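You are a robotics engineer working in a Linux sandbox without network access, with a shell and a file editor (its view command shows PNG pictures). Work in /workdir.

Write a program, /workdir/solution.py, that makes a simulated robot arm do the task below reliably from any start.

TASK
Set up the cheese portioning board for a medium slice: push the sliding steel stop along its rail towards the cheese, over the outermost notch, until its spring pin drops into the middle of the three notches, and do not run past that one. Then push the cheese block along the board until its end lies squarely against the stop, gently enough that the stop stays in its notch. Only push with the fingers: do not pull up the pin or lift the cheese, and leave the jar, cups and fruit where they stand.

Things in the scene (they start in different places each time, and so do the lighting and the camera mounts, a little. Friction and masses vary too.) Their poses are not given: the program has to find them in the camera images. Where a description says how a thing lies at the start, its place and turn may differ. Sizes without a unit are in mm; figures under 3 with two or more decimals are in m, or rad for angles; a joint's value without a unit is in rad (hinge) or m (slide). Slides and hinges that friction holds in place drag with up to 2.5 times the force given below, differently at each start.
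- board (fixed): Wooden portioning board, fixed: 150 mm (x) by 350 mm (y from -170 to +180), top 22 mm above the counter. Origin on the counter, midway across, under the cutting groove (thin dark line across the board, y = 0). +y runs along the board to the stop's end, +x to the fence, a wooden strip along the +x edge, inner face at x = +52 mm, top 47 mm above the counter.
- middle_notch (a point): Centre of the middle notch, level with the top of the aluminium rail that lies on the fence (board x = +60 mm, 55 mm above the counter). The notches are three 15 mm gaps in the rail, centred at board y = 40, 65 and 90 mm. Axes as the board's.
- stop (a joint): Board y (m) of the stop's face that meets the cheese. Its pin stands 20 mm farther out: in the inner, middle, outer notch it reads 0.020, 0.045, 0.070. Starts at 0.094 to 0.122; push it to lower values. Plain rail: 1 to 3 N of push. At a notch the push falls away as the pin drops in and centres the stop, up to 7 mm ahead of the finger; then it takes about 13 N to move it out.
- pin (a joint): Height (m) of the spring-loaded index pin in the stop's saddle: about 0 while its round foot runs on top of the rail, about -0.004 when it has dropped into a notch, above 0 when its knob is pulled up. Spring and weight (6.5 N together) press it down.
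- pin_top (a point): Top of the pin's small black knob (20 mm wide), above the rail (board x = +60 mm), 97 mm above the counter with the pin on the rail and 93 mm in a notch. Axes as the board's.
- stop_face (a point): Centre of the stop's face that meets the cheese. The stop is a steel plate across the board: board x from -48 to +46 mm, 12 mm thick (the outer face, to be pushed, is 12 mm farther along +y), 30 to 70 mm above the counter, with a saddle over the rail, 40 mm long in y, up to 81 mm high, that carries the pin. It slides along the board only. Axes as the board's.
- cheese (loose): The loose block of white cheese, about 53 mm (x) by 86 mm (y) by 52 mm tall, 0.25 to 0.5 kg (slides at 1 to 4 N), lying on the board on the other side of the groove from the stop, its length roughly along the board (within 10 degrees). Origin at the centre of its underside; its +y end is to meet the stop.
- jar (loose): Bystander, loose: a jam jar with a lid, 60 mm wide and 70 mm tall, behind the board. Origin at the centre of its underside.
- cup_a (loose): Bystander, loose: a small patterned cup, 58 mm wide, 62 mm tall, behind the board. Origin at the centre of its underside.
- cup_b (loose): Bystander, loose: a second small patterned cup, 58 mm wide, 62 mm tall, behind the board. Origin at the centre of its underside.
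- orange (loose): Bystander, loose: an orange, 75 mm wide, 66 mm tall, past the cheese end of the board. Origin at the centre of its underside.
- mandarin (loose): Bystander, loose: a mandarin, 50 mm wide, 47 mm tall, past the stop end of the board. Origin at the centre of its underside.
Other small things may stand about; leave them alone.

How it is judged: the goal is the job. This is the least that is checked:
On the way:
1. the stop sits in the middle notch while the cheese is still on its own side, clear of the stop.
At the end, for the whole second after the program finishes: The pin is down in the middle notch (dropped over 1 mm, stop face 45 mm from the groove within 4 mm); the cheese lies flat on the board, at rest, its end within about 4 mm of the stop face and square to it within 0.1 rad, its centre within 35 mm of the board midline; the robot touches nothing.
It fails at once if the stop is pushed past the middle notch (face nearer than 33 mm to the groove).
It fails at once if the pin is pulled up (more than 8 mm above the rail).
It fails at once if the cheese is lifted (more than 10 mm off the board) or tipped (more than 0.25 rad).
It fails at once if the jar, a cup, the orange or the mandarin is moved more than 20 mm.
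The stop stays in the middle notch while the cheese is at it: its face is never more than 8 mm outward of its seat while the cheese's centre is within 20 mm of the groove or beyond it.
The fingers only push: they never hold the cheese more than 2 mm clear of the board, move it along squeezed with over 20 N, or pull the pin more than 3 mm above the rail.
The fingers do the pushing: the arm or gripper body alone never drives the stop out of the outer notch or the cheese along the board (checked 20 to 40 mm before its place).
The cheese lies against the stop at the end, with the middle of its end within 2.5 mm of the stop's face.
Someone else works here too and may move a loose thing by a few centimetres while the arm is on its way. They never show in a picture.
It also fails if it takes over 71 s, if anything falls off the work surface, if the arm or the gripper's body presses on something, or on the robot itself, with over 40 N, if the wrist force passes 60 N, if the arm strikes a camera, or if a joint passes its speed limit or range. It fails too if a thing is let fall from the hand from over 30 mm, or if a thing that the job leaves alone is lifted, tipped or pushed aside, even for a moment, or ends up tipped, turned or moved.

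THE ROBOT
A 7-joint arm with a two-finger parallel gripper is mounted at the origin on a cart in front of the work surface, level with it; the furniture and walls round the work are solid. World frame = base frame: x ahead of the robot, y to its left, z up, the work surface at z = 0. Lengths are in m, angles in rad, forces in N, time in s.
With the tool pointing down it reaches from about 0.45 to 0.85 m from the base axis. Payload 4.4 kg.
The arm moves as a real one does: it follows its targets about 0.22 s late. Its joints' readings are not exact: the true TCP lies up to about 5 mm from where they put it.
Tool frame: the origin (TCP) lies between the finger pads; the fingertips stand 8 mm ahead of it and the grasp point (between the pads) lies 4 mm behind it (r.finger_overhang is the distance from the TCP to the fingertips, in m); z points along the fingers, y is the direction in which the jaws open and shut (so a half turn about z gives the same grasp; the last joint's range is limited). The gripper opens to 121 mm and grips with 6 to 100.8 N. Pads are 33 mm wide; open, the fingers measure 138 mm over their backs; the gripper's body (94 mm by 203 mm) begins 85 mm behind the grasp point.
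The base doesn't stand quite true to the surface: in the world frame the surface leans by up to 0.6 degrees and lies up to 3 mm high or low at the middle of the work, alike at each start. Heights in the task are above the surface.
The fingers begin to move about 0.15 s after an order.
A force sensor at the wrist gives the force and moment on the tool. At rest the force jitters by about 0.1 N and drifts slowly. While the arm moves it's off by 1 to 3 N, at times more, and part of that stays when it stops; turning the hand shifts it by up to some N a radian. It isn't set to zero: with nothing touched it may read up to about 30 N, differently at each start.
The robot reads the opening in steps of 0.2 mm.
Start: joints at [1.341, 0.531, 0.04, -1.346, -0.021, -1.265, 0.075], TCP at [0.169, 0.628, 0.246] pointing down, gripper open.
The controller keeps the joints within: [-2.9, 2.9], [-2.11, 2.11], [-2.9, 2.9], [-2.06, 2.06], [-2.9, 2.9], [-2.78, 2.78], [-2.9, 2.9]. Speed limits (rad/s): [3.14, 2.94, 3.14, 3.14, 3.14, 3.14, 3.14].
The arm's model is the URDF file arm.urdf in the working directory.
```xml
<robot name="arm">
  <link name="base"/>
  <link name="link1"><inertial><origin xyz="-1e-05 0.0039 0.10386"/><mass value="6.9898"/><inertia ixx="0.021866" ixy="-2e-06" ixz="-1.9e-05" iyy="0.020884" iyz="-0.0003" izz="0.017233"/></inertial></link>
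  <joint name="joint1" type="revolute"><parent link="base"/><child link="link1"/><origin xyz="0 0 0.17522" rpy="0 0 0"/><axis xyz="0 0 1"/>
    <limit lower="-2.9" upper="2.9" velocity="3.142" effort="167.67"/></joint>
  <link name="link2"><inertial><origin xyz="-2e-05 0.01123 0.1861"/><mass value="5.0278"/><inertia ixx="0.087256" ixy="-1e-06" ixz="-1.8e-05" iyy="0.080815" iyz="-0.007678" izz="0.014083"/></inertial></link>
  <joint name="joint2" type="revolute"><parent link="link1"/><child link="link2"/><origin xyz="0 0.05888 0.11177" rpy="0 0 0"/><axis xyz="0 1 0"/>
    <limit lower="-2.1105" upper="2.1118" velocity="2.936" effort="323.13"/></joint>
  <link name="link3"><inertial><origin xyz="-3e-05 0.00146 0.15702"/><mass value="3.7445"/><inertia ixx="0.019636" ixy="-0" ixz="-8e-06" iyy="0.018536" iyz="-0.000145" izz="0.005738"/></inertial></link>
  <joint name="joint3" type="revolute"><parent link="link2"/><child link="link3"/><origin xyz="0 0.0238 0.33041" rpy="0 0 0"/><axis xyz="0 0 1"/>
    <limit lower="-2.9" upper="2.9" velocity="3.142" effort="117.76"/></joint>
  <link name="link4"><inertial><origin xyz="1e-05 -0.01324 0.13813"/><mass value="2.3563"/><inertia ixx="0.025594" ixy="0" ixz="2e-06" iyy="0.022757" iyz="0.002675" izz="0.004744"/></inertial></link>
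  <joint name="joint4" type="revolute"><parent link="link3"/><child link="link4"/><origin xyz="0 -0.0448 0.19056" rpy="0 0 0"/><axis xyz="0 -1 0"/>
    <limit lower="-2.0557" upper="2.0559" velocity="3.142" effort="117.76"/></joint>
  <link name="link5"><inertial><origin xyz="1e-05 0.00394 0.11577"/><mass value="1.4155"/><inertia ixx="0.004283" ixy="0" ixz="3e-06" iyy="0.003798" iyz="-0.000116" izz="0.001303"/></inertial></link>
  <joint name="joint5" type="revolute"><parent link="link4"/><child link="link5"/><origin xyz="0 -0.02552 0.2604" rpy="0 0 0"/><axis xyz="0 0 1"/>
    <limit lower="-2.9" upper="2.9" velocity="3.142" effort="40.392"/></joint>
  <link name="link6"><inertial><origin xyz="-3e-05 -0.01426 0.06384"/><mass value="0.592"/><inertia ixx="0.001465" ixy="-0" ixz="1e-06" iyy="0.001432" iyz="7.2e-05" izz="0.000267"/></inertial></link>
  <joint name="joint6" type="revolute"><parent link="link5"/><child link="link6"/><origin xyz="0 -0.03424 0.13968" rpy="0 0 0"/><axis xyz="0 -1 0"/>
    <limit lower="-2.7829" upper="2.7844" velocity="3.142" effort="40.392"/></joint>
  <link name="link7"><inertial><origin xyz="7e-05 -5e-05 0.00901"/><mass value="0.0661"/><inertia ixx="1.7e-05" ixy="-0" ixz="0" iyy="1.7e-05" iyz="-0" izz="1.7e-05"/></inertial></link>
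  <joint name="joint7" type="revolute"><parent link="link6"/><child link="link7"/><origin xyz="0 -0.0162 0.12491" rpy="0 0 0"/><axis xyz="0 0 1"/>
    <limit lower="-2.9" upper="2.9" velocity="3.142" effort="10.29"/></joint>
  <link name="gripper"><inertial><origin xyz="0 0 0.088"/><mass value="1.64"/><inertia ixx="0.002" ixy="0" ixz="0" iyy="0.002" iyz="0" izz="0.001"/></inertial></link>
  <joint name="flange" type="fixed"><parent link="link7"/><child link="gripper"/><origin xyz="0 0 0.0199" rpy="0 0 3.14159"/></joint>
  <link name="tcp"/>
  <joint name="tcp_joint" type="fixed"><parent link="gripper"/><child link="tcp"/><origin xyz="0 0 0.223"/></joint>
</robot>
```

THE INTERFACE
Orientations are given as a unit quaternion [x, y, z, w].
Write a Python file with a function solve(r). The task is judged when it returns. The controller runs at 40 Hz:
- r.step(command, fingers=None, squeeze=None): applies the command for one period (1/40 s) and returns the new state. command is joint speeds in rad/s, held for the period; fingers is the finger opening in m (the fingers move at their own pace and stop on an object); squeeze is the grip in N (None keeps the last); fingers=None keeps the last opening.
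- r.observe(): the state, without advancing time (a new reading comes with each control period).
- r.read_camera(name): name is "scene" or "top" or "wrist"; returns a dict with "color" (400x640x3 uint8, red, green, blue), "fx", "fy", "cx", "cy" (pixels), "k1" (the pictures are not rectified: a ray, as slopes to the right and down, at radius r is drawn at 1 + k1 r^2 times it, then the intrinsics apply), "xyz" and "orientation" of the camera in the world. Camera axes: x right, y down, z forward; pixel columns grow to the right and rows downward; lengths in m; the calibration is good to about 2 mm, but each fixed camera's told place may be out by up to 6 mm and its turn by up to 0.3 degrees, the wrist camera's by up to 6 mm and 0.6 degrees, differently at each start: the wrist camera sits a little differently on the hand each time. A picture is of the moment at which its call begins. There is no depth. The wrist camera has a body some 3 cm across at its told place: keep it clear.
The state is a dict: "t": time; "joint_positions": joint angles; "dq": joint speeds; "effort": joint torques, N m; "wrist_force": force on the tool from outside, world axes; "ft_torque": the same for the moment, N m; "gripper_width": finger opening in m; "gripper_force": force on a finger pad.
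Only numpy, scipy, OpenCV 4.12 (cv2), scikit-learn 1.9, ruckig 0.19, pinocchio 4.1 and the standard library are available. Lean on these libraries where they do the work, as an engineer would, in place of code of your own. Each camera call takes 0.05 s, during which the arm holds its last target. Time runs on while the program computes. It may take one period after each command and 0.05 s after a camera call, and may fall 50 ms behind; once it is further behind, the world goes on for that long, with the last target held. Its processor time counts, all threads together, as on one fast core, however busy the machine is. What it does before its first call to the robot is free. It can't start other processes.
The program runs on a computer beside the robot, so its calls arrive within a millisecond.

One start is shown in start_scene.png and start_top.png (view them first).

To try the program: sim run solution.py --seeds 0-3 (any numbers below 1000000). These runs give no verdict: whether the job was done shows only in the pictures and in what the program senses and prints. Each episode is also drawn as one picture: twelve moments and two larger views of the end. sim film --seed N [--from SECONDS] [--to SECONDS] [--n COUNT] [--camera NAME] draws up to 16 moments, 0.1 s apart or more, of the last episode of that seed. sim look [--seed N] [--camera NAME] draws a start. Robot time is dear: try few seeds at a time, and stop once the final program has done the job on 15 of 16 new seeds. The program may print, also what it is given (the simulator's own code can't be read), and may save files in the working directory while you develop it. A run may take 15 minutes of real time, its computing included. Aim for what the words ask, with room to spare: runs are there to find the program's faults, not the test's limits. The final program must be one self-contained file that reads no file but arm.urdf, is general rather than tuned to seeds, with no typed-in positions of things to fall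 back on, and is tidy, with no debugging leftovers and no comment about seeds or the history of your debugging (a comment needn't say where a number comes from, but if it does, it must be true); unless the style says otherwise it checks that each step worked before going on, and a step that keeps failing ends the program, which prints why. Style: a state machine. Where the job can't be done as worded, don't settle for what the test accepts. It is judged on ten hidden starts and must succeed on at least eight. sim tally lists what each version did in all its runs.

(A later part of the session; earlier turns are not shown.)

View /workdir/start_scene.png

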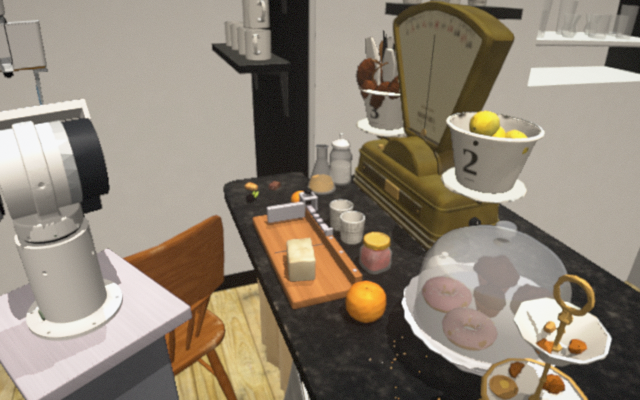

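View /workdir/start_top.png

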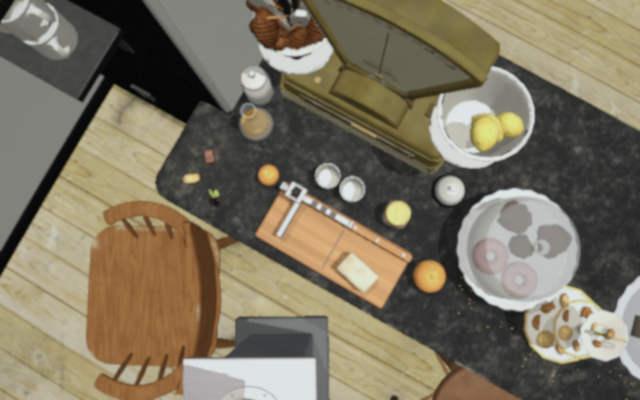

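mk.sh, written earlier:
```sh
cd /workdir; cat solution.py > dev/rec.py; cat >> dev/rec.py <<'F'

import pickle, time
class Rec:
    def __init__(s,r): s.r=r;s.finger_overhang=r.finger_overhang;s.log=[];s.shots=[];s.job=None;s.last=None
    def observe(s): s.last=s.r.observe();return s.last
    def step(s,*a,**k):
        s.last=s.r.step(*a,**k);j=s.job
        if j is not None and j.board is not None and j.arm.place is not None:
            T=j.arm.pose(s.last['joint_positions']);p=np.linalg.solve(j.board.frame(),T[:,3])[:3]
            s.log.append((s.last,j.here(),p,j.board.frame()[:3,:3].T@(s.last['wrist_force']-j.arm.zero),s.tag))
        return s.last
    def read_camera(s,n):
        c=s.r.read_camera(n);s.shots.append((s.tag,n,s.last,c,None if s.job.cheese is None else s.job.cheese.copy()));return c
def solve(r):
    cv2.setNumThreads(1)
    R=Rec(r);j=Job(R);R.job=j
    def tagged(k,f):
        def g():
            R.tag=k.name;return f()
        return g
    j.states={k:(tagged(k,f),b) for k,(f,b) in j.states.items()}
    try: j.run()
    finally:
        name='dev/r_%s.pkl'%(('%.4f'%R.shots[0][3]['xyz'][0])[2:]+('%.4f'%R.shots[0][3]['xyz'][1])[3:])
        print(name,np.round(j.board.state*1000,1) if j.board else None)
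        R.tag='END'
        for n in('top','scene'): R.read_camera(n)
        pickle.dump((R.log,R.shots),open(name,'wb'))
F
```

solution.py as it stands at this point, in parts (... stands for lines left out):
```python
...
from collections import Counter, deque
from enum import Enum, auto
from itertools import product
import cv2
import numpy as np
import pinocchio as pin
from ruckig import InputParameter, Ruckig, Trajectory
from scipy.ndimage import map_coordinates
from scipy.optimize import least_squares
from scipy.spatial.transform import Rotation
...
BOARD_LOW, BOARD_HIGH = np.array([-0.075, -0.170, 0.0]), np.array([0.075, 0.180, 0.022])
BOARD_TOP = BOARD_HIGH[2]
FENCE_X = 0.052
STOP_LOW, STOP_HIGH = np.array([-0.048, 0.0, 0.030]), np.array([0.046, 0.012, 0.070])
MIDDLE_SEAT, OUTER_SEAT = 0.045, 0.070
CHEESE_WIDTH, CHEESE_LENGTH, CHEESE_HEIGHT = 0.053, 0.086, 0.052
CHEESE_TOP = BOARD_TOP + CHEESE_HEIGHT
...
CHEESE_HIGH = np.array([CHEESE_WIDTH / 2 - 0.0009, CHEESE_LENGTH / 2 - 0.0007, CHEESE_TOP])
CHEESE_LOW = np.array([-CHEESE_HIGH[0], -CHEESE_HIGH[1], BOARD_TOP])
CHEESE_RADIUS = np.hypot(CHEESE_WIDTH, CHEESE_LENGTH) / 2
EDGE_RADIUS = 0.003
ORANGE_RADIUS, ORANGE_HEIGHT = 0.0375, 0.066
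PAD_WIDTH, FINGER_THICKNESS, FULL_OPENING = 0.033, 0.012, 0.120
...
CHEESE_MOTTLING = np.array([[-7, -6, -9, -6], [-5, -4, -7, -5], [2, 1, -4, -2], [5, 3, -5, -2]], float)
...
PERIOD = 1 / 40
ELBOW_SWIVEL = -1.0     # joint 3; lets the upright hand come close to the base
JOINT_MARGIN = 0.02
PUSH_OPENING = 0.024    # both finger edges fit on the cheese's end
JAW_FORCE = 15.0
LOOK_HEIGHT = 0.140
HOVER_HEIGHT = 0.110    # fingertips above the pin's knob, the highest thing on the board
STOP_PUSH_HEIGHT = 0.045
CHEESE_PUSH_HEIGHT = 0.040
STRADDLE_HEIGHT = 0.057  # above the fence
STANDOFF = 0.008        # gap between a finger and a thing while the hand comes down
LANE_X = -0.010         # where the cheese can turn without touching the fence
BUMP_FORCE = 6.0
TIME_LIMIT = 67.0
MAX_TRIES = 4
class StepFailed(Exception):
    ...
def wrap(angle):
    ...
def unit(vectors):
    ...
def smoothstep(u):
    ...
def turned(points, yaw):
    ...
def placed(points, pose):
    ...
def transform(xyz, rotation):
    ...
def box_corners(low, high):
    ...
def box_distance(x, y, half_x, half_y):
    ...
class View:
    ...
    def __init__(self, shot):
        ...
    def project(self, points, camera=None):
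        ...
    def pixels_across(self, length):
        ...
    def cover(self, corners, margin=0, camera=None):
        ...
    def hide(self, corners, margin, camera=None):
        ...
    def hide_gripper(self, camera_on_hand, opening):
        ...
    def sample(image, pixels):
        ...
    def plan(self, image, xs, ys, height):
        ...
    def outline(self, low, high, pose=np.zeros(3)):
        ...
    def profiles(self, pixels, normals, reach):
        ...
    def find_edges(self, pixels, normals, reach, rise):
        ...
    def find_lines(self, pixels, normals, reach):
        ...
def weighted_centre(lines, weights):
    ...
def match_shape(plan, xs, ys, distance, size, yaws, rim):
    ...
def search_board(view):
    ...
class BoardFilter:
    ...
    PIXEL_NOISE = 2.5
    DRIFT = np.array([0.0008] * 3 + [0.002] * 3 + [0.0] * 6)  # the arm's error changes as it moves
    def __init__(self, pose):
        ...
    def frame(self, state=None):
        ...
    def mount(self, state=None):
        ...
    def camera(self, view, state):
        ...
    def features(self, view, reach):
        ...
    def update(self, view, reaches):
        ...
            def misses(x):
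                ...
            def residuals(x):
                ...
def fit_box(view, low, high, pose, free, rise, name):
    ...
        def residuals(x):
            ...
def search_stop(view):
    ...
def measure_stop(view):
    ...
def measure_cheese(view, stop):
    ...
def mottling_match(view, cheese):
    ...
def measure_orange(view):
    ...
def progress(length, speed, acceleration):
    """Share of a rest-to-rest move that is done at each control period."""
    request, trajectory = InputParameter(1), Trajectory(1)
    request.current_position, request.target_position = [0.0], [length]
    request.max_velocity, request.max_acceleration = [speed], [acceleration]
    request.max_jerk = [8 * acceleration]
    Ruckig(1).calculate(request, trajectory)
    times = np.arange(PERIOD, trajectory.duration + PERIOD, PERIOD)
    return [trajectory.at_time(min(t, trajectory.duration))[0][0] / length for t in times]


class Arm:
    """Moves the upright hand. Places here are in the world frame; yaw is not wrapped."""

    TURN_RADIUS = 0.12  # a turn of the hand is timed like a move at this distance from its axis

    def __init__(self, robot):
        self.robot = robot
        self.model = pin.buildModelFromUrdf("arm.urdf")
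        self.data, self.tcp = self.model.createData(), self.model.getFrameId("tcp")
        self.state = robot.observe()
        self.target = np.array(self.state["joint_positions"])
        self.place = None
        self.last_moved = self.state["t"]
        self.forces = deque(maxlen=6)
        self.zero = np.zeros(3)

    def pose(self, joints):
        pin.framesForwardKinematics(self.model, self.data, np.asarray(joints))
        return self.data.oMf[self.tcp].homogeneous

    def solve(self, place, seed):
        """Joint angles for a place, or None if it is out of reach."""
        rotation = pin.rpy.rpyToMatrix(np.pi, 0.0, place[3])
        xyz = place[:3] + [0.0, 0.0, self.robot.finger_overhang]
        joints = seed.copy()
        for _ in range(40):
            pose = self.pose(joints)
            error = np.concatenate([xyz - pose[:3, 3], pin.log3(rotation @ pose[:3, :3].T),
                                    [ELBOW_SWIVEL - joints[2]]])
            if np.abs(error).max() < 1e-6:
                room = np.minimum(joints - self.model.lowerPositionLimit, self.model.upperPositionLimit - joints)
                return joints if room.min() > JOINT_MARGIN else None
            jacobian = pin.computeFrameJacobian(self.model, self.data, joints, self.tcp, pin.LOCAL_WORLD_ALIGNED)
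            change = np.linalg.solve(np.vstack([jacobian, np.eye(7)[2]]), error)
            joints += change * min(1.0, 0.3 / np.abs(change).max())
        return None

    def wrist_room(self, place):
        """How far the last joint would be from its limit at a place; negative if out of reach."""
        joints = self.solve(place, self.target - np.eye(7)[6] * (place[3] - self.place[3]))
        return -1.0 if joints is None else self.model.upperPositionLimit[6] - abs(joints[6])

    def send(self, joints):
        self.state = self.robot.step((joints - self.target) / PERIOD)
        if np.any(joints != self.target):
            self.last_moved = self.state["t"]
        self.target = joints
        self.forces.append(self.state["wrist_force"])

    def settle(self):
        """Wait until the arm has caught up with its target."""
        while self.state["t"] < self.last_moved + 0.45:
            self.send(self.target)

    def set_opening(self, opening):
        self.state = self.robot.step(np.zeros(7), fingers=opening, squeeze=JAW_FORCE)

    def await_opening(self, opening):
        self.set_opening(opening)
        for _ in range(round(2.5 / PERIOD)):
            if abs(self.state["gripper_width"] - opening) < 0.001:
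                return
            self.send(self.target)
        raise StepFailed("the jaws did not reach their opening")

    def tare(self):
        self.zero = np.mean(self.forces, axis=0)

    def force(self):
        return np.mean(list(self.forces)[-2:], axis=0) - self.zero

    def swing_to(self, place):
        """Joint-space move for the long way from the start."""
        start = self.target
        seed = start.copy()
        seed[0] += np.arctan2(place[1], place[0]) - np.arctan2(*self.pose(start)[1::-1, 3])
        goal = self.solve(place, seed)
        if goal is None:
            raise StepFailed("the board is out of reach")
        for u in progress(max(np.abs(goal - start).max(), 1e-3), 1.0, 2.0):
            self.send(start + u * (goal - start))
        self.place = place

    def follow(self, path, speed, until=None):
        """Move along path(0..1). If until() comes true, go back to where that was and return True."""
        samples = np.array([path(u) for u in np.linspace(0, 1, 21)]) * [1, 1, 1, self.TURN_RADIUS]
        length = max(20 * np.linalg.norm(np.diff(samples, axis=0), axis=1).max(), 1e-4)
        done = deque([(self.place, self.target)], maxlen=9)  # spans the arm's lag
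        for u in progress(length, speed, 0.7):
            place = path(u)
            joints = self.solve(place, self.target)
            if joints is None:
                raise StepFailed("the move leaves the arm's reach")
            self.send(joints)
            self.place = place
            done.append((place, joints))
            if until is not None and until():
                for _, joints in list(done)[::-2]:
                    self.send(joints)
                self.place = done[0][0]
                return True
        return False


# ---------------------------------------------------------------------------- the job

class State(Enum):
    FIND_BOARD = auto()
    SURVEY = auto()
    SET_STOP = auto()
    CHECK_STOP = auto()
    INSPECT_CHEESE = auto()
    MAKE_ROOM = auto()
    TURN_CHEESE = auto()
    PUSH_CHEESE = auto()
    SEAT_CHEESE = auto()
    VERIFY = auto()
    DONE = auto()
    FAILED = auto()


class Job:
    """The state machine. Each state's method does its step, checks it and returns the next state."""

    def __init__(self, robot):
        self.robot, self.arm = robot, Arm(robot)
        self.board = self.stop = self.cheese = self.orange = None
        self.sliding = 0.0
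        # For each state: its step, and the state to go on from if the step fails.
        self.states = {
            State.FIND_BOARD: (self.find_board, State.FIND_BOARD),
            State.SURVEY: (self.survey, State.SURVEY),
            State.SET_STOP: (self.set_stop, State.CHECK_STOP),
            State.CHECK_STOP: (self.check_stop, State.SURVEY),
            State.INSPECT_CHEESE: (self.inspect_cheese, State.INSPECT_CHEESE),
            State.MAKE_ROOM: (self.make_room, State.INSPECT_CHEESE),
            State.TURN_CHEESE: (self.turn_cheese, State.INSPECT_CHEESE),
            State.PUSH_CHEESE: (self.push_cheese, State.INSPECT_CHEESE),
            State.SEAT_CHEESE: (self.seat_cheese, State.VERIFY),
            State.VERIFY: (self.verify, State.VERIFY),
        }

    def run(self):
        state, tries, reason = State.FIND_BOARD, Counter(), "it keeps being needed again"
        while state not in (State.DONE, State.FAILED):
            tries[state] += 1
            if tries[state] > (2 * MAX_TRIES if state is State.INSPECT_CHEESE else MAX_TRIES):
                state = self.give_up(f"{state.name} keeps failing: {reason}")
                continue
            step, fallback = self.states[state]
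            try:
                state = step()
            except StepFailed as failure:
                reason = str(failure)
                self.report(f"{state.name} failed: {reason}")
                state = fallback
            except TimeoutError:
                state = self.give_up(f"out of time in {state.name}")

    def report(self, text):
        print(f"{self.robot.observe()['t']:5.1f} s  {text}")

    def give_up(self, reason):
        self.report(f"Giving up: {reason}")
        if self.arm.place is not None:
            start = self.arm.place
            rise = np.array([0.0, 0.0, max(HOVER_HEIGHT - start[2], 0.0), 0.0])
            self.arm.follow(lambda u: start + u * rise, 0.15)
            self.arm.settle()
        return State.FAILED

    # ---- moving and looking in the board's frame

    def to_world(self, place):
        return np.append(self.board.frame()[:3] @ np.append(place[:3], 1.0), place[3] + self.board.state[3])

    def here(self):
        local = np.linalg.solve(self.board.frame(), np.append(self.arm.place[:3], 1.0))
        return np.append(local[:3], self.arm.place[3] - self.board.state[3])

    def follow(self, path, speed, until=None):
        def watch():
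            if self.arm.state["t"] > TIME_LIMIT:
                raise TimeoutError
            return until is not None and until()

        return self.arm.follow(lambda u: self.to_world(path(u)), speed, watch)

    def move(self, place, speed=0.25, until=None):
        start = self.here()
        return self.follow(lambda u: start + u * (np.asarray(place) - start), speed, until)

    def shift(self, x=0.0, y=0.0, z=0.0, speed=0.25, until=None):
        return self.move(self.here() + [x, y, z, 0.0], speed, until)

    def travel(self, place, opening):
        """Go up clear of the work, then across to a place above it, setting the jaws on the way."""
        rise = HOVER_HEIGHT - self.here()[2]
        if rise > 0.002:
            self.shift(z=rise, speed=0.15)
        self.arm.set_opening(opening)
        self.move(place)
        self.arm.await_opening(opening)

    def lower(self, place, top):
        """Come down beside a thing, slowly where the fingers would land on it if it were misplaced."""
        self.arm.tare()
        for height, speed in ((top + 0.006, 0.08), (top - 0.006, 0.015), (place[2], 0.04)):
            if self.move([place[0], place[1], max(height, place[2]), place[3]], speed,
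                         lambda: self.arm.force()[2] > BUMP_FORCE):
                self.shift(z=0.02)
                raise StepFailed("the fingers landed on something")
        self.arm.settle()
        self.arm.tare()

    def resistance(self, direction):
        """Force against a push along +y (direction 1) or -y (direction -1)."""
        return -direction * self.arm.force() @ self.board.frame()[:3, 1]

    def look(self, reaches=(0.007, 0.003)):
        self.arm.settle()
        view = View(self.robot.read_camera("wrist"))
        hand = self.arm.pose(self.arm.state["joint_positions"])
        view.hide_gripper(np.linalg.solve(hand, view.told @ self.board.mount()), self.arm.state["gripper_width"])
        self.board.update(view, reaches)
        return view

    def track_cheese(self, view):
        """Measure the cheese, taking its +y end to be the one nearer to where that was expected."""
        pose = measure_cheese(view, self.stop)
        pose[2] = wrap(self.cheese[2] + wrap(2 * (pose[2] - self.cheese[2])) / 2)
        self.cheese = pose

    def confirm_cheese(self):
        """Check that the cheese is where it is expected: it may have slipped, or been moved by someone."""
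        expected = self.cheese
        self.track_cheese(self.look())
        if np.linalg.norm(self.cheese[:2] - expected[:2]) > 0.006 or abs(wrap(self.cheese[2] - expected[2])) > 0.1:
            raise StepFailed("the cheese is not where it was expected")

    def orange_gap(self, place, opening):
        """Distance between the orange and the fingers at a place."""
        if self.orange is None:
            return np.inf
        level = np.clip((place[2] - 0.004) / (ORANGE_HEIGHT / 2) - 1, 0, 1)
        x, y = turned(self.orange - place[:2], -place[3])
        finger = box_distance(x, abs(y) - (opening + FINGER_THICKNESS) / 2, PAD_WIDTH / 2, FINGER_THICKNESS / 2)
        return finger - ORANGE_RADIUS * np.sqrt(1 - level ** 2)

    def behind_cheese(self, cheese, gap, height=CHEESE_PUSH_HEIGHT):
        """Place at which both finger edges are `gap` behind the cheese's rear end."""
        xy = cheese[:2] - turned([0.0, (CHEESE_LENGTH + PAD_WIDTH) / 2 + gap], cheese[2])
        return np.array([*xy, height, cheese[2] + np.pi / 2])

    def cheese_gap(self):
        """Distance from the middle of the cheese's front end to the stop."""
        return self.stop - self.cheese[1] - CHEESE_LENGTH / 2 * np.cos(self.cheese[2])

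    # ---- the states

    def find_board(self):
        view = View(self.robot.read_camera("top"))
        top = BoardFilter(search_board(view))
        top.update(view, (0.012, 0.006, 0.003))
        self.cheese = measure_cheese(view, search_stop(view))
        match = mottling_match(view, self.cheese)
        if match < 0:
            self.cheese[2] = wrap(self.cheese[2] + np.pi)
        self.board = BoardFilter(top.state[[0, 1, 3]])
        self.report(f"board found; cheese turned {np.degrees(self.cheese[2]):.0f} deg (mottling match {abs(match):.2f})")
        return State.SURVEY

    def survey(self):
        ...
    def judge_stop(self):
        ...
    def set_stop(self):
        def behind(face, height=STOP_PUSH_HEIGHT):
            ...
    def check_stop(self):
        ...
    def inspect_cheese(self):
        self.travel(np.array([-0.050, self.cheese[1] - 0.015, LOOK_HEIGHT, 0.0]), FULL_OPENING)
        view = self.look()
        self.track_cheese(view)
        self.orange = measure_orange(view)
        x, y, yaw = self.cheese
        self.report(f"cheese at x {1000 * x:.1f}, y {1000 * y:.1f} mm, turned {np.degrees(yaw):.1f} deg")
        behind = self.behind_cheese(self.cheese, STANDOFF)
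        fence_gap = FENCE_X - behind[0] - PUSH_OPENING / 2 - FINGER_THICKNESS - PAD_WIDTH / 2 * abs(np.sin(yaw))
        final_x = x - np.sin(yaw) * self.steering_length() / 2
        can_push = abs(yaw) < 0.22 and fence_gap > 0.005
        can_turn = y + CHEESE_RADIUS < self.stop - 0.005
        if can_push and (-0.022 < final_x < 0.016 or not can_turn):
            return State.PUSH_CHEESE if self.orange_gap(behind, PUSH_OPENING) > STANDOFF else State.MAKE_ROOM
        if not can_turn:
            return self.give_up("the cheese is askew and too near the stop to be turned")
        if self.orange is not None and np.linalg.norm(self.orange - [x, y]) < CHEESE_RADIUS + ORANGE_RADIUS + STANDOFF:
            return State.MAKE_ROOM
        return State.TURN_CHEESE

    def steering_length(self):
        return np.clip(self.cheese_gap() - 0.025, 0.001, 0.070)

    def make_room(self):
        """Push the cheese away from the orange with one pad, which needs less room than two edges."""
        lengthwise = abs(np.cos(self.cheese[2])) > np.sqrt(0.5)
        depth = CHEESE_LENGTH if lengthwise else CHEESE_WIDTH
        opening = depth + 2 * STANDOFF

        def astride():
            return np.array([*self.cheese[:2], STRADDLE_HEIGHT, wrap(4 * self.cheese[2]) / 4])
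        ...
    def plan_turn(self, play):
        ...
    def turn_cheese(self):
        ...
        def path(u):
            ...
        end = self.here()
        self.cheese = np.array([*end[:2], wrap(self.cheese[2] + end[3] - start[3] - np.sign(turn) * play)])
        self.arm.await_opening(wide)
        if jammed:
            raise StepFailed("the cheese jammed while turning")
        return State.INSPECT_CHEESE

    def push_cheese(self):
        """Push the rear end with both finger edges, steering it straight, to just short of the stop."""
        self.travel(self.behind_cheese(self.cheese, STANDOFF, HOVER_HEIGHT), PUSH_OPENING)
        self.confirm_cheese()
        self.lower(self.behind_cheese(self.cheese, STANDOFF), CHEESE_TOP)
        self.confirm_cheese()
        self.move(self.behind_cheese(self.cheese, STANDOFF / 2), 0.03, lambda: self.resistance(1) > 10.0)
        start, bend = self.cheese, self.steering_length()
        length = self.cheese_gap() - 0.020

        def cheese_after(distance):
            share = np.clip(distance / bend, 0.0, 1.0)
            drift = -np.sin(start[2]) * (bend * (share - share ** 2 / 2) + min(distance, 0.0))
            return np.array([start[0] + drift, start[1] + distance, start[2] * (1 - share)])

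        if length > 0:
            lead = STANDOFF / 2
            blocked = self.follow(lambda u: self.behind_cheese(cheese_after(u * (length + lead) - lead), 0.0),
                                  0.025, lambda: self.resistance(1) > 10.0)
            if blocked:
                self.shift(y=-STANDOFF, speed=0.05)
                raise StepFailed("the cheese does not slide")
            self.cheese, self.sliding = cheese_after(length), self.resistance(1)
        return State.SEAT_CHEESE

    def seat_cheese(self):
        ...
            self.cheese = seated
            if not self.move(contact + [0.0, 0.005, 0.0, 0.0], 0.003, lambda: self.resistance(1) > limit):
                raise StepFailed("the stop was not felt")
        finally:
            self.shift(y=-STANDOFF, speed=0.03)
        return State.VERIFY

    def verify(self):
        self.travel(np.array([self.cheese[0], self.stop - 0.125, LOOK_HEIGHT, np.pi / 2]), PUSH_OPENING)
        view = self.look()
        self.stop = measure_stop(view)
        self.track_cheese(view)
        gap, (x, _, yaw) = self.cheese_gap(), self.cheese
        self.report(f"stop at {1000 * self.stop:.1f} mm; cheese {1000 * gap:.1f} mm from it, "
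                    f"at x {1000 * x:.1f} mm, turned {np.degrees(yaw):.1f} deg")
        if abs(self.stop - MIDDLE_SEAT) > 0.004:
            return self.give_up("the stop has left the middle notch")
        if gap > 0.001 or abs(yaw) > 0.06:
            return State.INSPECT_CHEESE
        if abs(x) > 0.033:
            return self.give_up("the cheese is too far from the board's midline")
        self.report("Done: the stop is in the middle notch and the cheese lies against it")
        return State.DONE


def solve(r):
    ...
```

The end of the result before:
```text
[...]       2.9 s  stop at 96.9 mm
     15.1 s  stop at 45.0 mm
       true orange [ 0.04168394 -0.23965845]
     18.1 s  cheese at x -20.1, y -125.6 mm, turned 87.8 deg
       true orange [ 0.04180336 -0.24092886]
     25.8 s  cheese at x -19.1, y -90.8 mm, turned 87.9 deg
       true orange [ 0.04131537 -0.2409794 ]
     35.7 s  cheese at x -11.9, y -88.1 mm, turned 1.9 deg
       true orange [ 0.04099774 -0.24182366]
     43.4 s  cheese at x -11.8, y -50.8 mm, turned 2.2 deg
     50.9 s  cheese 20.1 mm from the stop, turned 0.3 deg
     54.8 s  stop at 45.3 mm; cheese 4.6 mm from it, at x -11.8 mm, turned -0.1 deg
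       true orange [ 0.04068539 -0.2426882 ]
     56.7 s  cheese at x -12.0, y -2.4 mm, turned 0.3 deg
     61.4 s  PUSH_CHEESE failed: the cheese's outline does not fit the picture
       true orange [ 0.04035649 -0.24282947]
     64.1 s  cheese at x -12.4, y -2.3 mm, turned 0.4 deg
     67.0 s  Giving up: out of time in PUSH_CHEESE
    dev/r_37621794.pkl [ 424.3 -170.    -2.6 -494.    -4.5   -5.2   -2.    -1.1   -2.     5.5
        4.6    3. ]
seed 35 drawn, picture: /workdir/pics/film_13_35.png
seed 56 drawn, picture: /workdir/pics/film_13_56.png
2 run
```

```bash
cd /workdir; python - <<'E'
exec(open('dev/ed.py').read())
block("    def push_cheese","    def verify",'''    def reach_cheese(self):
        """Come down behind the cheese, square to its rear end."""
        self.travel(self.behind_cheese(self.cheese, STANDOFF, HOVER_HEIGHT), PUSH_OPENING)
        self.confirm_cheese()
        self.lower(self.behind_cheese(self.cheese, STANDOFF), CHEESE_TOP)
        return State.PUSH_CHEESE if self.cheese_gap() > CHECK_GAP + 0.002 else State.SEAT_CHEESE

    def push_cheese(self):
        """Push the rear end with both finger edges, steering it straight, to just short of the stop."""
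        self.confirm_cheese()
        lead = STANDOFF / 2
        start, bend, length = self.cheese, self.steering_length(), self.cheese_gap() - CHECK_GAP

        def cheese_after(distance):
            share = np.clip(distance / bend, 0.0, 1.0)
            drift = -np.sin(start[2]) * (bend * (share - share ** 2 / 2) + min(distance, 0.0))
            return np.array([start[0] + drift, start[1] + distance, start[2] * (1 - share)])

        def path(u):
            return self.behind_cheese(cheese_after(u * (length + lead) - lead), 0.0)

        def blocked():
            return self.resistance(1) > 10.0

        try:
            if self.move(path(0.0), 0.03, blocked) or self.follow(path, 0.025, blocked):
                raise StepFailed("the cheese does not slide")
            self.cheese, self.sliding = cheese_after(length), self.resistance(1)
            self.confirm_cheese()
        except StepFailed:
            self.shift(y=-STANDOFF, speed=0.05)
            raise
        self.report(f"cheese {1000 * self.cheese_gap():.1f} mm from the stop, "
                    f"turned {np.degrees(self.cheese[2]):.1f} deg")
        return State.SEAT_CHEESE

    def seat_cheese(self):
        """Creep on until the force rises above the cheese's sliding friction."""
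        self.cheese = np.array([self.cheese[0], self.stop - CHEESE_LENGTH / 2, 0.0])
        contact = self.behind_cheese(self.cheese, 0.0)
        self.move(contact - [0.0, 0.004, 0.0, 0.0], 0.012, lambda: self.resistance(1) > 8.0)
        limit = np.clip(max(self.sliding, self.resistance(1)), 1.0, 5.0) + 3.0
        felt = self.move(contact + [0.0, 0.005, 0.0, 0.0], 0.003, lambda: self.resistance(1) > limit)
        self.shift(y=-STANDOFF, speed=0.03)
        if not felt:
            raise StepFailed("the stop was not felt")
        return State.VERIFY

''')
rep("return State.PUSH_CHEESE if self.orange_gap","return State.REACH_CHEESE if self.orange_gap")
rep("    PUSH_CHEESE = auto()\n","    REACH_CHEESE = auto()\n    PUSH_CHEESE = auto()\n")
rep("            State.PUSH_CHEESE: (","            State.REACH_CHEESE: (self.reach_cheese, State.INSPECT_CHEESE),\n            State.PUSH_CHEESE: (")
rep("LANE_X = ","CHECK_GAP = 0.020       # nearer to the stop than this, the camera cannot tell the cheese's end from it\nLANE_X = ")
rep("self.cheese_gap() - 0.025, 0.001","self.cheese_gap() - CHECK_GAP - 0.005, 0.001")
save()
E
tail -9 dev/fault.py > dev/inj.txt; sh dev/mk.sh; cat dev/rec.py dev/inj.txt > dev/fault.py; head -2 dev/inj.txt; sim run dev/fault.py --seeds 56
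```

```text
_mo=measure_orange
def measure_orange(v):
seed 56: ran (58.28 s, 1.5 s of it while the program computed)
  peaks (forces smoothed over 0.04 s; joint_speed as a share of its limit): {'wrist_N': 27.32, 'joint_speed': 0.68}
  printed:
      0.6 s  board found; cheese turned 1 deg (mottling match 0.95)
      2.8 s  stop at 104.8 mm
     10.8 s  stop at 71.6 mm
     21.6 s  stop at 45.3 mm
       true orange [ 0.04746926 -0.2480358 ]
     24.7 s  cheese at x 7.6, y -114.4 mm, turned 0.0 deg
       true orange [ 0.04711887 -0.24873254]
     32.5 s  cheese at x 7.9, y -78.7 mm, turned -0.2 deg
     41.2 s  cheese 20.0 mm from the stop, turned 0.1 deg
     44.9 s  stop at 45.0 mm; cheese 4.4 mm from it, at x 8.9 mm, turned 0.1 deg
       true orange [ 0.04685    -0.25034865]
     46.9 s  cheese at x 8.7, y -2.4 mm, turned 0.2 deg
     56.9 s  stop at 45.3 mm; cheese 0.3 mm from it, at x 9.2 mm, turned -0.1 deg
     56.9 s  Done: the stop is in the middle notch and the cheese lies against it
    dev/r_37581767.pkl [ 4.140e+02 -2.140e+02 -8.000e-01 -5.811e+02 -3.200e+00 -5.400e+00
     -2.500e+00  4.800e+00  4.000e-01 -2.300e+00  5.000e-01 -2.700e+00]
seed 56 drawn, picture: /workdir/pics/film_14_56.png
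1 run
```

```bash
cd /workdir; python - <<'E'
exec(open('dev/ed.py').read())
rep('''        self.report(f"board found; cheese turned {np.degrees(self.cheese[2]):.0f} deg (mottling match {abs(match):.2f})")
''','''        self.report(f"board found; {self.describe_cheese()} (mottling match {abs(match):.2f})")
''')
rep('''        self.report(f"cheese at x {1000 * x:.1f}, y {1000 * y:.1f} mm, turned {np.degrees(yaw):.1f} deg")
''','''        self.report(self.describe_cheese())
''')
rep('''        self.report(f"cheese {1000 * self.cheese_gap():.1f} mm from the stop, "
                    f"turned {np.degrees(self.cheese[2]):.1f} deg")
''','')
rep('''        self.report(f"stop at {1000 * self.stop:.1f} mm; cheese {1000 * gap:.1f} mm from it, "
                    f"at x {1000 * x:.1f} mm, turned {np.degrees(yaw):.1f} deg")
''','''        self.report(f"stop at {1000 * self.stop:.1f} mm; {self.describe_cheese()}; gap {1000 * gap:.1f} mm")
''')
rep('''    def give_up(self''','''    def describe_cheese(self):
        x, y, yaw = self.cheese
        return f"cheese at ({1000 * x:.1f}, {1000 * y:.1f}) mm, turned {np.degrees(yaw):.1f} deg"

    def give_up(self''')
rep('''    def steering_length(self):
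        return np.clip(self.cheese_gap() - CHECK_GAP - 0.005, 0.001, 0.070)

''','')
rep('''    # ---- the states
''','''    def steering_length(self):
        """Length of push over which the cheese is steered straight."""
        return np.clip(self.cheese_gap() - CHECK_GAP - 0.005, 0.001, 0.070)

    # ---- the states
''')
save()
E
cat solution.py | sed -n '1,70p;395,760p'; awk 'length>120' solution.py
```

```text
"""Set the cheese board's stop to the middle notch, then push the cheese up to it.

The top camera finds the board; the wrist camera then measures the board, the stop and the
cheese before and after every push, and the wrist force tells when a push has arrived.
The jaws never close on anything: they keep a set opening and push with an edge or a pad.

A hand "place" is (x, y, height of the fingertips, yaw) with the fingers pointing down; at yaw 0
the wrist camera is on the +x side and the jaws open along y. A cheese pose is (x, y, yaw), with
yaw 0 when its +y end faces the stop. Both are in the board's frame unless said otherwise.
"""
from collections import Counter, deque
from enum import Enum, auto
from itertools import product

import cv2
import numpy as np
import pinocchio as pin
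from ruckig import InputParameter, Ruckig, Trajectory
from scipy.ndimage import map_coordinates
from scipy.optimize import least_squares
from scipy.spatial.transform import Rotation

# Sizes of things (m).
BOARD_LOW, BOARD_HIGH = np.array([-0.075, -0.170, 0.0]), np.array([0.075, 0.180, 0.022])
BOARD_TOP = BOARD_HIGH[2]
FENCE_X = 0.052
STOP_LOW, STOP_HIGH = np.array([-0.048, 0.0, 0.030]), np.array([0.046, 0.012, 0.070])
MIDDLE_SEAT, OUTER_SEAT = 0.045, 0.070
CHEESE_WIDTH, CHEESE_LENGTH, CHEESE_HEIGHT = 0.053, 0.086, 0.052
CHEESE_TOP = BOARD_TOP + CHEESE_HEIGHT
# The block narrows a little towards its top, so its outline from above is slightly smaller.
CHEESE_HIGH = np.array([CHEESE_WIDTH / 2 - 0.0009, CHEESE_LENGTH / 2 - 0.0007, CHEESE_TOP])
CHEESE_LOW = np.array([-CHEESE_HIGH[0], -CHEESE_HIGH[1], BOARD_TOP])
CHEESE_RADIUS = np.hypot(CHEESE_WIDTH, CHEESE_LENGTH) / 2
EDGE_RADIUS = 0.003
ORANGE_RADIUS, ORANGE_HEIGHT = 0.0375, 0.066
PAD_WIDTH, FINGER_THICKNESS, FULL_OPENING = 0.033, 0.012, 0.120

# The cheese's top is mottled. This is how much whiter each cell of its +y half is than the cell
# opposite it through the centre; rows run from the +y end inwards, columns from -x to +x.
CHEESE_MOTTLING = np.array([[-7, -6, -9, -6], [-5, -4, -7, -5], [2, 1, -4, -2], [5, 3, -5, -2]], float)

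# How the hand works.
PERIOD = 1 / 40
ELBOW_SWIVEL = -1.0     # joint 3; lets the upright hand come close to the base
JOINT_MARGIN = 0.02
PUSH_OPENING = 0.024    # both finger edges fit on the cheese's end
JAW_FORCE = 15.0
LOOK_HEIGHT = 0.140
HOVER_HEIGHT = 0.110    # fingertips above the pin's knob, the highest thing on the board
STOP_PUSH_HEIGHT = 0.045
CHEESE_PUSH_HEIGHT = 0.040
STRADDLE_HEIGHT = 0.057  # above the fence
STANDOFF = 0.008        # gap between a finger and a thing while the hand comes down
CHECK_GAP = 0.020       # nearer to the stop than this, the camera cannot tell the cheese's end from it
LANE_X = -0.010         # where the cheese can turn without touching the fence
BUMP_FORCE = 6.0
TIME_LIMIT = 67.0
MAX_TRIES = 4


class StepFailed(Exception):
    """A step did not work; the state machine decides whether to try again."""


def wrap(angle):
    return (angle + np.pi) % (2 * np.pi) - np.pi


def unit(vectors):
    request.current_position, request.target_position = [0.0], [length]
    request.max_velocity, request.max_acceleration = [speed], [acceleration]
    request.max_jerk = [8 * acceleration]
    Ruckig(1).calculate(request, trajectory)
    times = np.arange(PERIOD, trajectory.duration + PERIOD, PERIOD)
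    return [trajectory.at_time(min(t, trajectory.duration))[0][0] / length for t in times]


class Arm:
    """Moves the upright hand. Places here are in the world frame; yaw is not wrapped."""

    TURN_RADIUS = 0.12  # a turn of the hand is timed like a move at this distance from its axis

    def __init__(self, robot):
        self.robot = robot
        self.model = pin.buildModelFromUrdf("arm.urdf")
        self.data, self.tcp = self.model.createData(), self.model.getFrameId("tcp")
        self.state = robot.observe()
        self.target = np.array(self.state["joint_positions"])
        self.place = None
        self.last_moved = self.state["t"]
        self.forces = deque(maxlen=6)
        self.zero = np.zeros(3)

    def pose(self, joints):
        pin.framesForwardKinematics(self.model, self.data, np.asarray(joints))
        return self.data.oMf[self.tcp].homogeneous

    def solve(self, place, seed):
        """Joint angles for a place, or None if it is out of reach."""
        rotation = pin.rpy.rpyToMatrix(np.pi, 0.0, place[3])
        xyz = place[:3] + [0.0, 0.0, self.robot.finger_overhang]
        joints = seed.copy()
        for _ in range(40):
            pose = self.pose(joints)
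            error = np.concatenate([xyz - pose[:3, 3], pin.log3(rotation @ pose[:3, :3].T),
                                    [ELBOW_SWIVEL - joints[2]]])
            if np.abs(error).max() < 1e-6:
                room = np.minimum(joints - self.model.lowerPositionLimit, self.model.upperPositionLimit - joints)
                return joints if room.min() > JOINT_MARGIN else None
            jacobian = pin.computeFrameJacobian(self.model, self.data, joints, self.tcp, pin.LOCAL_WORLD_ALIGNED)
            change = np.linalg.solve(np.vstack([jacobian, np.eye(7)[2]]), error)
            joints += change * min(1.0, 0.3 / np.abs(change).max())
        return None

    def wrist_room(self, place):
        """How far the last joint would be from its limit at a place; negative if out of reach."""
        joints = self.solve(place, self.target - np.eye(7)[6] * (place[3] - self.place[3]))
        return -1.0 if joints is None else self.model.upperPositionLimit[6] - abs(joints[6])

    def send(self, joints):
        self.state = self.robot.step((joints - self.target) / PERIOD)
        if np.any(joints != self.target):
            self.last_moved = self.state["t"]
        self.target = joints
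        self.forces.append(self.state["wrist_force"])

    def settle(self):
        """Wait until the arm has caught up with its target."""
        while self.state["t"] < self.last_moved + 0.45:
            self.send(self.target)

    def set_opening(self, opening):
        self.state = self.robot.step(np.zeros(7), fingers=opening, squeeze=JAW_FORCE)

    def await_opening(self, opening):
        self.set_opening(opening)
        for _ in range(round(2.5 / PERIOD)):
            if abs(self.state["gripper_width"] - opening) < 0.001:
                return
            self.send(self.target)
        raise StepFailed("the jaws did not reach their opening")

    def tare(self):
        self.zero = np.mean(self.forces, axis=0)

    def force(self):
        return np.mean(list(self.forces)[-2:], axis=0) - self.zero

    def swing_to(self, place):
        """Joint-space move for the long way from the start."""
        start = self.target
        seed = start.copy()
        seed[0] += np.arctan2(place[1], place[0]) - np.arctan2(*self.pose(start)[1::-1, 3])
        goal = self.solve(place, seed)
        if goal is None:
            raise StepFailed("the board is out of reach")
        for u in progress(max(np.abs(goal - start).max(), 1e-3), 1.0, 2.0):
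            self.send(start + u * (goal - start))
        self.place = place

    def follow(self, path, speed, until=None):
        """Move along path(0..1). If until() comes true, go back to where that was and return True."""
        samples = np.array([path(u) for u in np.linspace(0, 1, 21)]) * [1, 1, 1, self.TURN_RADIUS]
        length = max(20 * np.linalg.norm(np.diff(samples, axis=0), axis=1).max(), 1e-4)
        done = deque([(self.place, self.target)], maxlen=9)  # spans the arm's lag
        for u in progress(length, speed, 0.7):
            place = path(u)
            joints = self.solve(place, self.target)
            if joints is None:
                raise StepFailed("the move leaves the arm's reach")
            self.send(joints)
            self.place = place
            done.append((place, joints))
            if until is not None and until():
                for _, joints in list(done)[::-2]:
                    self.send(joints)
                self.place = done[0][0]
                return True
        return False


# ---------------------------------------------------------------------------- the job

class State(Enum):
    FIND_BOARD = auto()
    SURVEY = auto()
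    SET_STOP = auto()
    CHECK_STOP = auto()
    INSPECT_CHEESE = auto()
    MAKE_ROOM = auto()
    TURN_CHEESE = auto()
    REACH_CHEESE = auto()
    PUSH_CHEESE = auto()
    SEAT_CHEESE = auto()
    VERIFY = auto()
    DONE = auto()
    FAILED = auto()


class Job:
    """The state machine. Each state's method does its step, checks it and returns the next state."""

    def __init__(self, robot):
        self.robot, self.arm = robot, Arm(robot)
        self.board = self.stop = self.cheese = self.orange = None
        self.sliding = 0.0
        # For each state: its step, and the state to go on from if the step fails.
        self.states = {
            State.FIND_BOARD: (self.find_board, State.FIND_BOARD),
            State.SURVEY: (self.survey, State.SURVEY),
            State.SET_STOP: (self.set_stop, State.CHECK_STOP),
            State.CHECK_STOP: (self.check_stop, State.SURVEY),
            State.INSPECT_CHEESE: (self.inspect_cheese, State.INSPECT_CHEESE),
            State.MAKE_ROOM: (self.make_room, State.INSPECT_CHEESE),
            State.TURN_CHEESE: (self.turn_cheese, State.INSPECT_CHEESE),
            State.REACH_CHEESE: (self.reach_cheese, State.INSPECT_CHEESE),
            State.PUSH_CHEESE: (self.push_cheese, State.INSPECT_CHEESE),
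            State.SEAT_CHEESE: (self.seat_cheese, State.VERIFY),
            State.VERIFY: (self.verify, State.VERIFY),
        }

    def run(self):
        state, tries, reason = State.FIND_BOARD, Counter(), "it keeps being needed again"
        while state not in (State.DONE, State.FAILED):
            tries[state] += 1
            if tries[state] > (2 * MAX_TRIES if state is State.INSPECT_CHEESE else MAX_TRIES):
                state = self.give_up(f"{state.name} keeps failing: {reason}")
                continue
            step, fallback = self.states[state]
            try:
                state = step()
            except StepFailed as failure:
                reason = str(failure)
                self.report(f"{state.name} failed: {reason}")
                state = fallback
            except TimeoutError:
                state = self.give_up(f"out of time in {state.name}")

    def report(self, text):
        print(f"{self.robot.observe()['t']:5.1f} s  {text}")

    def describe_cheese(self):
        x, y, yaw = self.cheese
        return f"cheese at ({1000 * x:.1f}, {1000 * y:.1f}) mm, turned {np.degrees(yaw):.1f} deg"

    def give_up(self, reason):
        self.report(f"Giving up: {reason}")
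        if self.arm.place is not None:
            start = self.arm.place
            rise = np.array([0.0, 0.0, max(HOVER_HEIGHT - start[2], 0.0), 0.0])
            self.arm.follow(lambda u: start + u * rise, 0.15)
            self.arm.settle()
        return State.FAILED

    # ---- moving and looking in the board's frame

    def to_world(self, place):
        return np.append(self.board.frame()[:3] @ np.append(place[:3], 1.0), place[3] + self.board.state[3])

    def here(self):
        local = np.linalg.solve(self.board.frame(), np.append(self.arm.place[:3], 1.0))
        return np.append(local[:3], self.arm.place[3] - self.board.state[3])

    def follow(self, path, speed, until=None):
        def watch():
            if self.arm.state["t"] > TIME_LIMIT:
                raise TimeoutError
            return until is not None and until()

        return self.arm.follow(lambda u: self.to_world(path(u)), speed, watch)

    def move(self, place, speed=0.25, until=None):
        start = self.here()
        return self.follow(lambda u: start + u * (np.asarray(place) - start), speed, until)

    def shift(self, x=0.0, y=0.0, z=0.0, speed=0.25, until=None):
        return self.move(self.here() + [x, y, z, 0.0], speed, until)

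    def travel(self, place, opening):
        """Go up clear of the work, then across to a place above it, setting the jaws on the way."""
        rise = HOVER_HEIGHT - self.here()[2]
        if rise > 0.002:
            self.shift(z=rise, speed=0.15)
        self.arm.set_opening(opening)
        self.move(place)
        self.arm.await_opening(opening)

    def lower(self, place, top):
        """Come down beside a thing, slowly where the fingers would land on it if it were misplaced."""
        self.arm.tare()
        for height, speed in ((top + 0.006, 0.08), (top - 0.006, 0.015), (place[2], 0.04)):
            if self.move([place[0], place[1], max(height, place[2]), place[3]], speed,
                         lambda: self.arm.force()[2] > BUMP_FORCE):
                self.shift(z=0.02)
                raise StepFailed("the fingers landed on something")
        self.arm.settle()
        self.arm.tare()

    def resistance(self, direction):
        """Force against a push along +y (direction 1) or -y (direction -1)."""
        return -direction * self.arm.force() @ self.board.frame()[:3, 1]

    def look(self, reaches=(0.007, 0.003)):
        self.arm.settle()
        view = View(self.robot.read_camera("wrist"))
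        hand = self.arm.pose(self.arm.state["joint_positions"])
        view.hide_gripper(np.linalg.solve(hand, view.told @ self.board.mount()), self.arm.state["gripper_width"])
        self.board.update(view, reaches)
        return view

    def track_cheese(self, view):
        """Measure the cheese, taking its +y end to be the one nearer to where that was expected."""
        pose = measure_cheese(view, self.stop)
        pose[2] = wrap(self.cheese[2] + wrap(2 * (pose[2] - self.cheese[2])) / 2)
        self.cheese = pose

    def confirm_cheese(self):
        """Check that the cheese is where it is expected: it may have slipped, or been moved by someone."""
        expected = self.cheese
        self.track_cheese(self.look())
        if np.linalg.norm(self.cheese[:2] - expected[:2]) > 0.006 or abs(wrap(self.cheese[2] - expected[2])) > 0.1:
            raise StepFailed("the cheese is not where it was expected")

    def orange_gap(self, place, opening):
        """Distance between the orange and the fingers at a place."""
        if self.orange is None:
            return np.inf
        level = np.clip((place[2] - 0.004) / (ORANGE_HEIGHT / 2) - 1, 0, 1)
        x, y = turned(self.orange - place[:2], -place[3])
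        finger = box_distance(x, abs(y) - (opening + FINGER_THICKNESS) / 2, PAD_WIDTH / 2, FINGER_THICKNESS / 2)
        return finger - ORANGE_RADIUS * np.sqrt(1 - level ** 2)

    def behind_cheese(self, cheese, gap, height=CHEESE_PUSH_HEIGHT):
        """Place at which both finger edges are `gap` behind the cheese's rear end."""
        xy = cheese[:2] - turned([0.0, (CHEESE_LENGTH + PAD_WIDTH) / 2 + gap], cheese[2])
        return np.array([*xy, height, cheese[2] + np.pi / 2])

    def cheese_gap(self):
        """Distance from the middle of the cheese's front end to the stop."""
        return self.stop - self.cheese[1] - CHEESE_LENGTH / 2 * np.cos(self.cheese[2])

    def steering_length(self):
        """Length of push over which the cheese is steered straight."""
        return np.clip(self.cheese_gap() - CHECK_GAP - 0.005, 0.001, 0.070)

    # ---- the states

    def find_board(self):
        view = View(self.robot.read_camera("top"))
        top = BoardFilter(search_board(view))
        top.update(view, (0.012, 0.006, 0.003))
        self.cheese = measure_cheese(view, search_stop(view))
        match = mottling_match(view, self.cheese)
        if match < 0:
            self.cheese[2] = wrap(self.cheese[2] + np.pi)
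        self.board = BoardFilter(top.state[[0, 1, 3]])
        self.report(f"board found; {self.describe_cheese()} (mottling match {abs(match):.2f})")
        return State.SURVEY

    def survey(self):
        place = np.array([-0.035, 0.030, LOOK_HEIGHT, 0.0])
        if self.arm.place is None:
            self.arm.swing_to(self.to_world(place))
        else:
            self.travel(place, FULL_OPENING)
        self.stop = measure_stop(self.look((0.020, 0.008, 0.003)))
        return self.judge_stop()

    def judge_stop(self):
        self.report(f"stop at {1000 * self.stop:.1f} mm")
        if self.stop < MIDDLE_SEAT - 0.004:
            return self.give_up("the stop is past the middle notch")
        return State.SET_STOP if self.stop > MIDDLE_SEAT + 0.0025 else State.INSPECT_CHEESE

    def set_stop(self):
        def behind(face, height=STOP_PUSH_HEIGHT):
            return np.array([0.0, face + STOP_HIGH[1] + PAD_WIDTH / 2, height, -np.pi / 2])

        self.travel(behind(self.stop + STANDOFF, HOVER_HEIGHT), PUSH_OPENING)
        self.stop = measure_stop(self.look((0.012, 0.006, 0.003)))
        self.lower(behind(self.stop + STANDOFF), STOP_HIGH[2])
        for face, speed in ((OUTER_SEAT + 0.004, 0.020), (MIDDLE_SEAT + 0.005, 0.008)):
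            if face < self.stop and self.move(behind(face), speed, lambda: self.resistance(-1) > 36.0):
                self.shift(y=STANDOFF)
                raise StepFailed("the stop is jammed")
        # The push has fallen away in the notch; it comes back when the finger reaches the seat.
        self.arm.settle()
        limit = max(self.resistance(-1), 0.0) + 4.0
        self.move(behind(MIDDLE_SEAT - 0.003), 0.004, lambda: self.resistance(-1) > limit)
        self.shift(y=STANDOFF, speed=0.05)
        return State.CHECK_STOP

    def check_stop(self):
        self.stop = measure_stop(self.look())
        return self.judge_stop()

    def inspect_cheese(self):
        self.travel(np.array([-0.050, self.cheese[1] - 0.015, LOOK_HEIGHT, 0.0]), FULL_OPENING)
        view = self.look()
        self.track_cheese(view)
        self.orange = measure_orange(view)
        x, y, yaw = self.cheese
        self.report(self.describe_cheese())
        behind = self.behind_cheese(self.cheese, STANDOFF)
        fence_gap = FENCE_X - behind[0] - PUSH_OPENING / 2 - FINGER_THICKNESS - PAD_WIDTH / 2 * abs(np.sin(yaw))
        final_x = x - np.sin(yaw) * self.steering_length() / 2
        can_push = abs(yaw) < 0.22 and fence_gap > 0.005
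        can_turn = y + CHEESE_RADIUS < self.stop - 0.005
        if can_push and (-0.022 < final_x < 0.016 or not can_turn):
            return State.REACH_CHEESE if self.orange_gap(behind, PUSH_OPENING) > STANDOFF else State.MAKE_ROOM
        if not can_turn:
            return self.give_up("the cheese is askew and too near the stop to be turned")
        if self.orange is not None and np.linalg.norm(self.orange - [x, y]) < CHEESE_RADIUS + ORANGE_RADIUS + STANDOFF:
            return State.MAKE_ROOM
        return State.TURN_CHEESE

    def make_room(self):
        """Push the cheese away from the orange with one pad, which needs less room than two edges."""
        lengthwise = abs(np.cos(self.cheese[2])) > np.sqrt(0.5)
        depth = CHEESE_LENGTH if lengthwise else CHEESE_WIDTH
        opening = depth + 2 * STANDOFF

        def astride():
            return np.array([*self.cheese[:2], STRADDLE_HEIGHT, wrap(4 * self.cheese[2]) / 4])

        self.travel(astride() + [0.0, 0.0, HOVER_HEIGHT - STRADDLE_HEIGHT, 0.0], opening)
        self.confirm_cheese()
        place = astride()
        while self.orange_gap(place, opening) < 0.003:
            place[2] += 0.002
            if place[2] > CHEESE_TOP - 0.008:
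                raise StepFailed("the orange leaves no room for a finger behind the cheese")
        self.lower(place, CHEESE_TOP)
        jammed = self.shift(y=0.045, speed=0.03, until=lambda: self.resistance(1) > 12.0)
        self.shift(*turned([0.0, -0.004], place[3]), speed=0.05)
```

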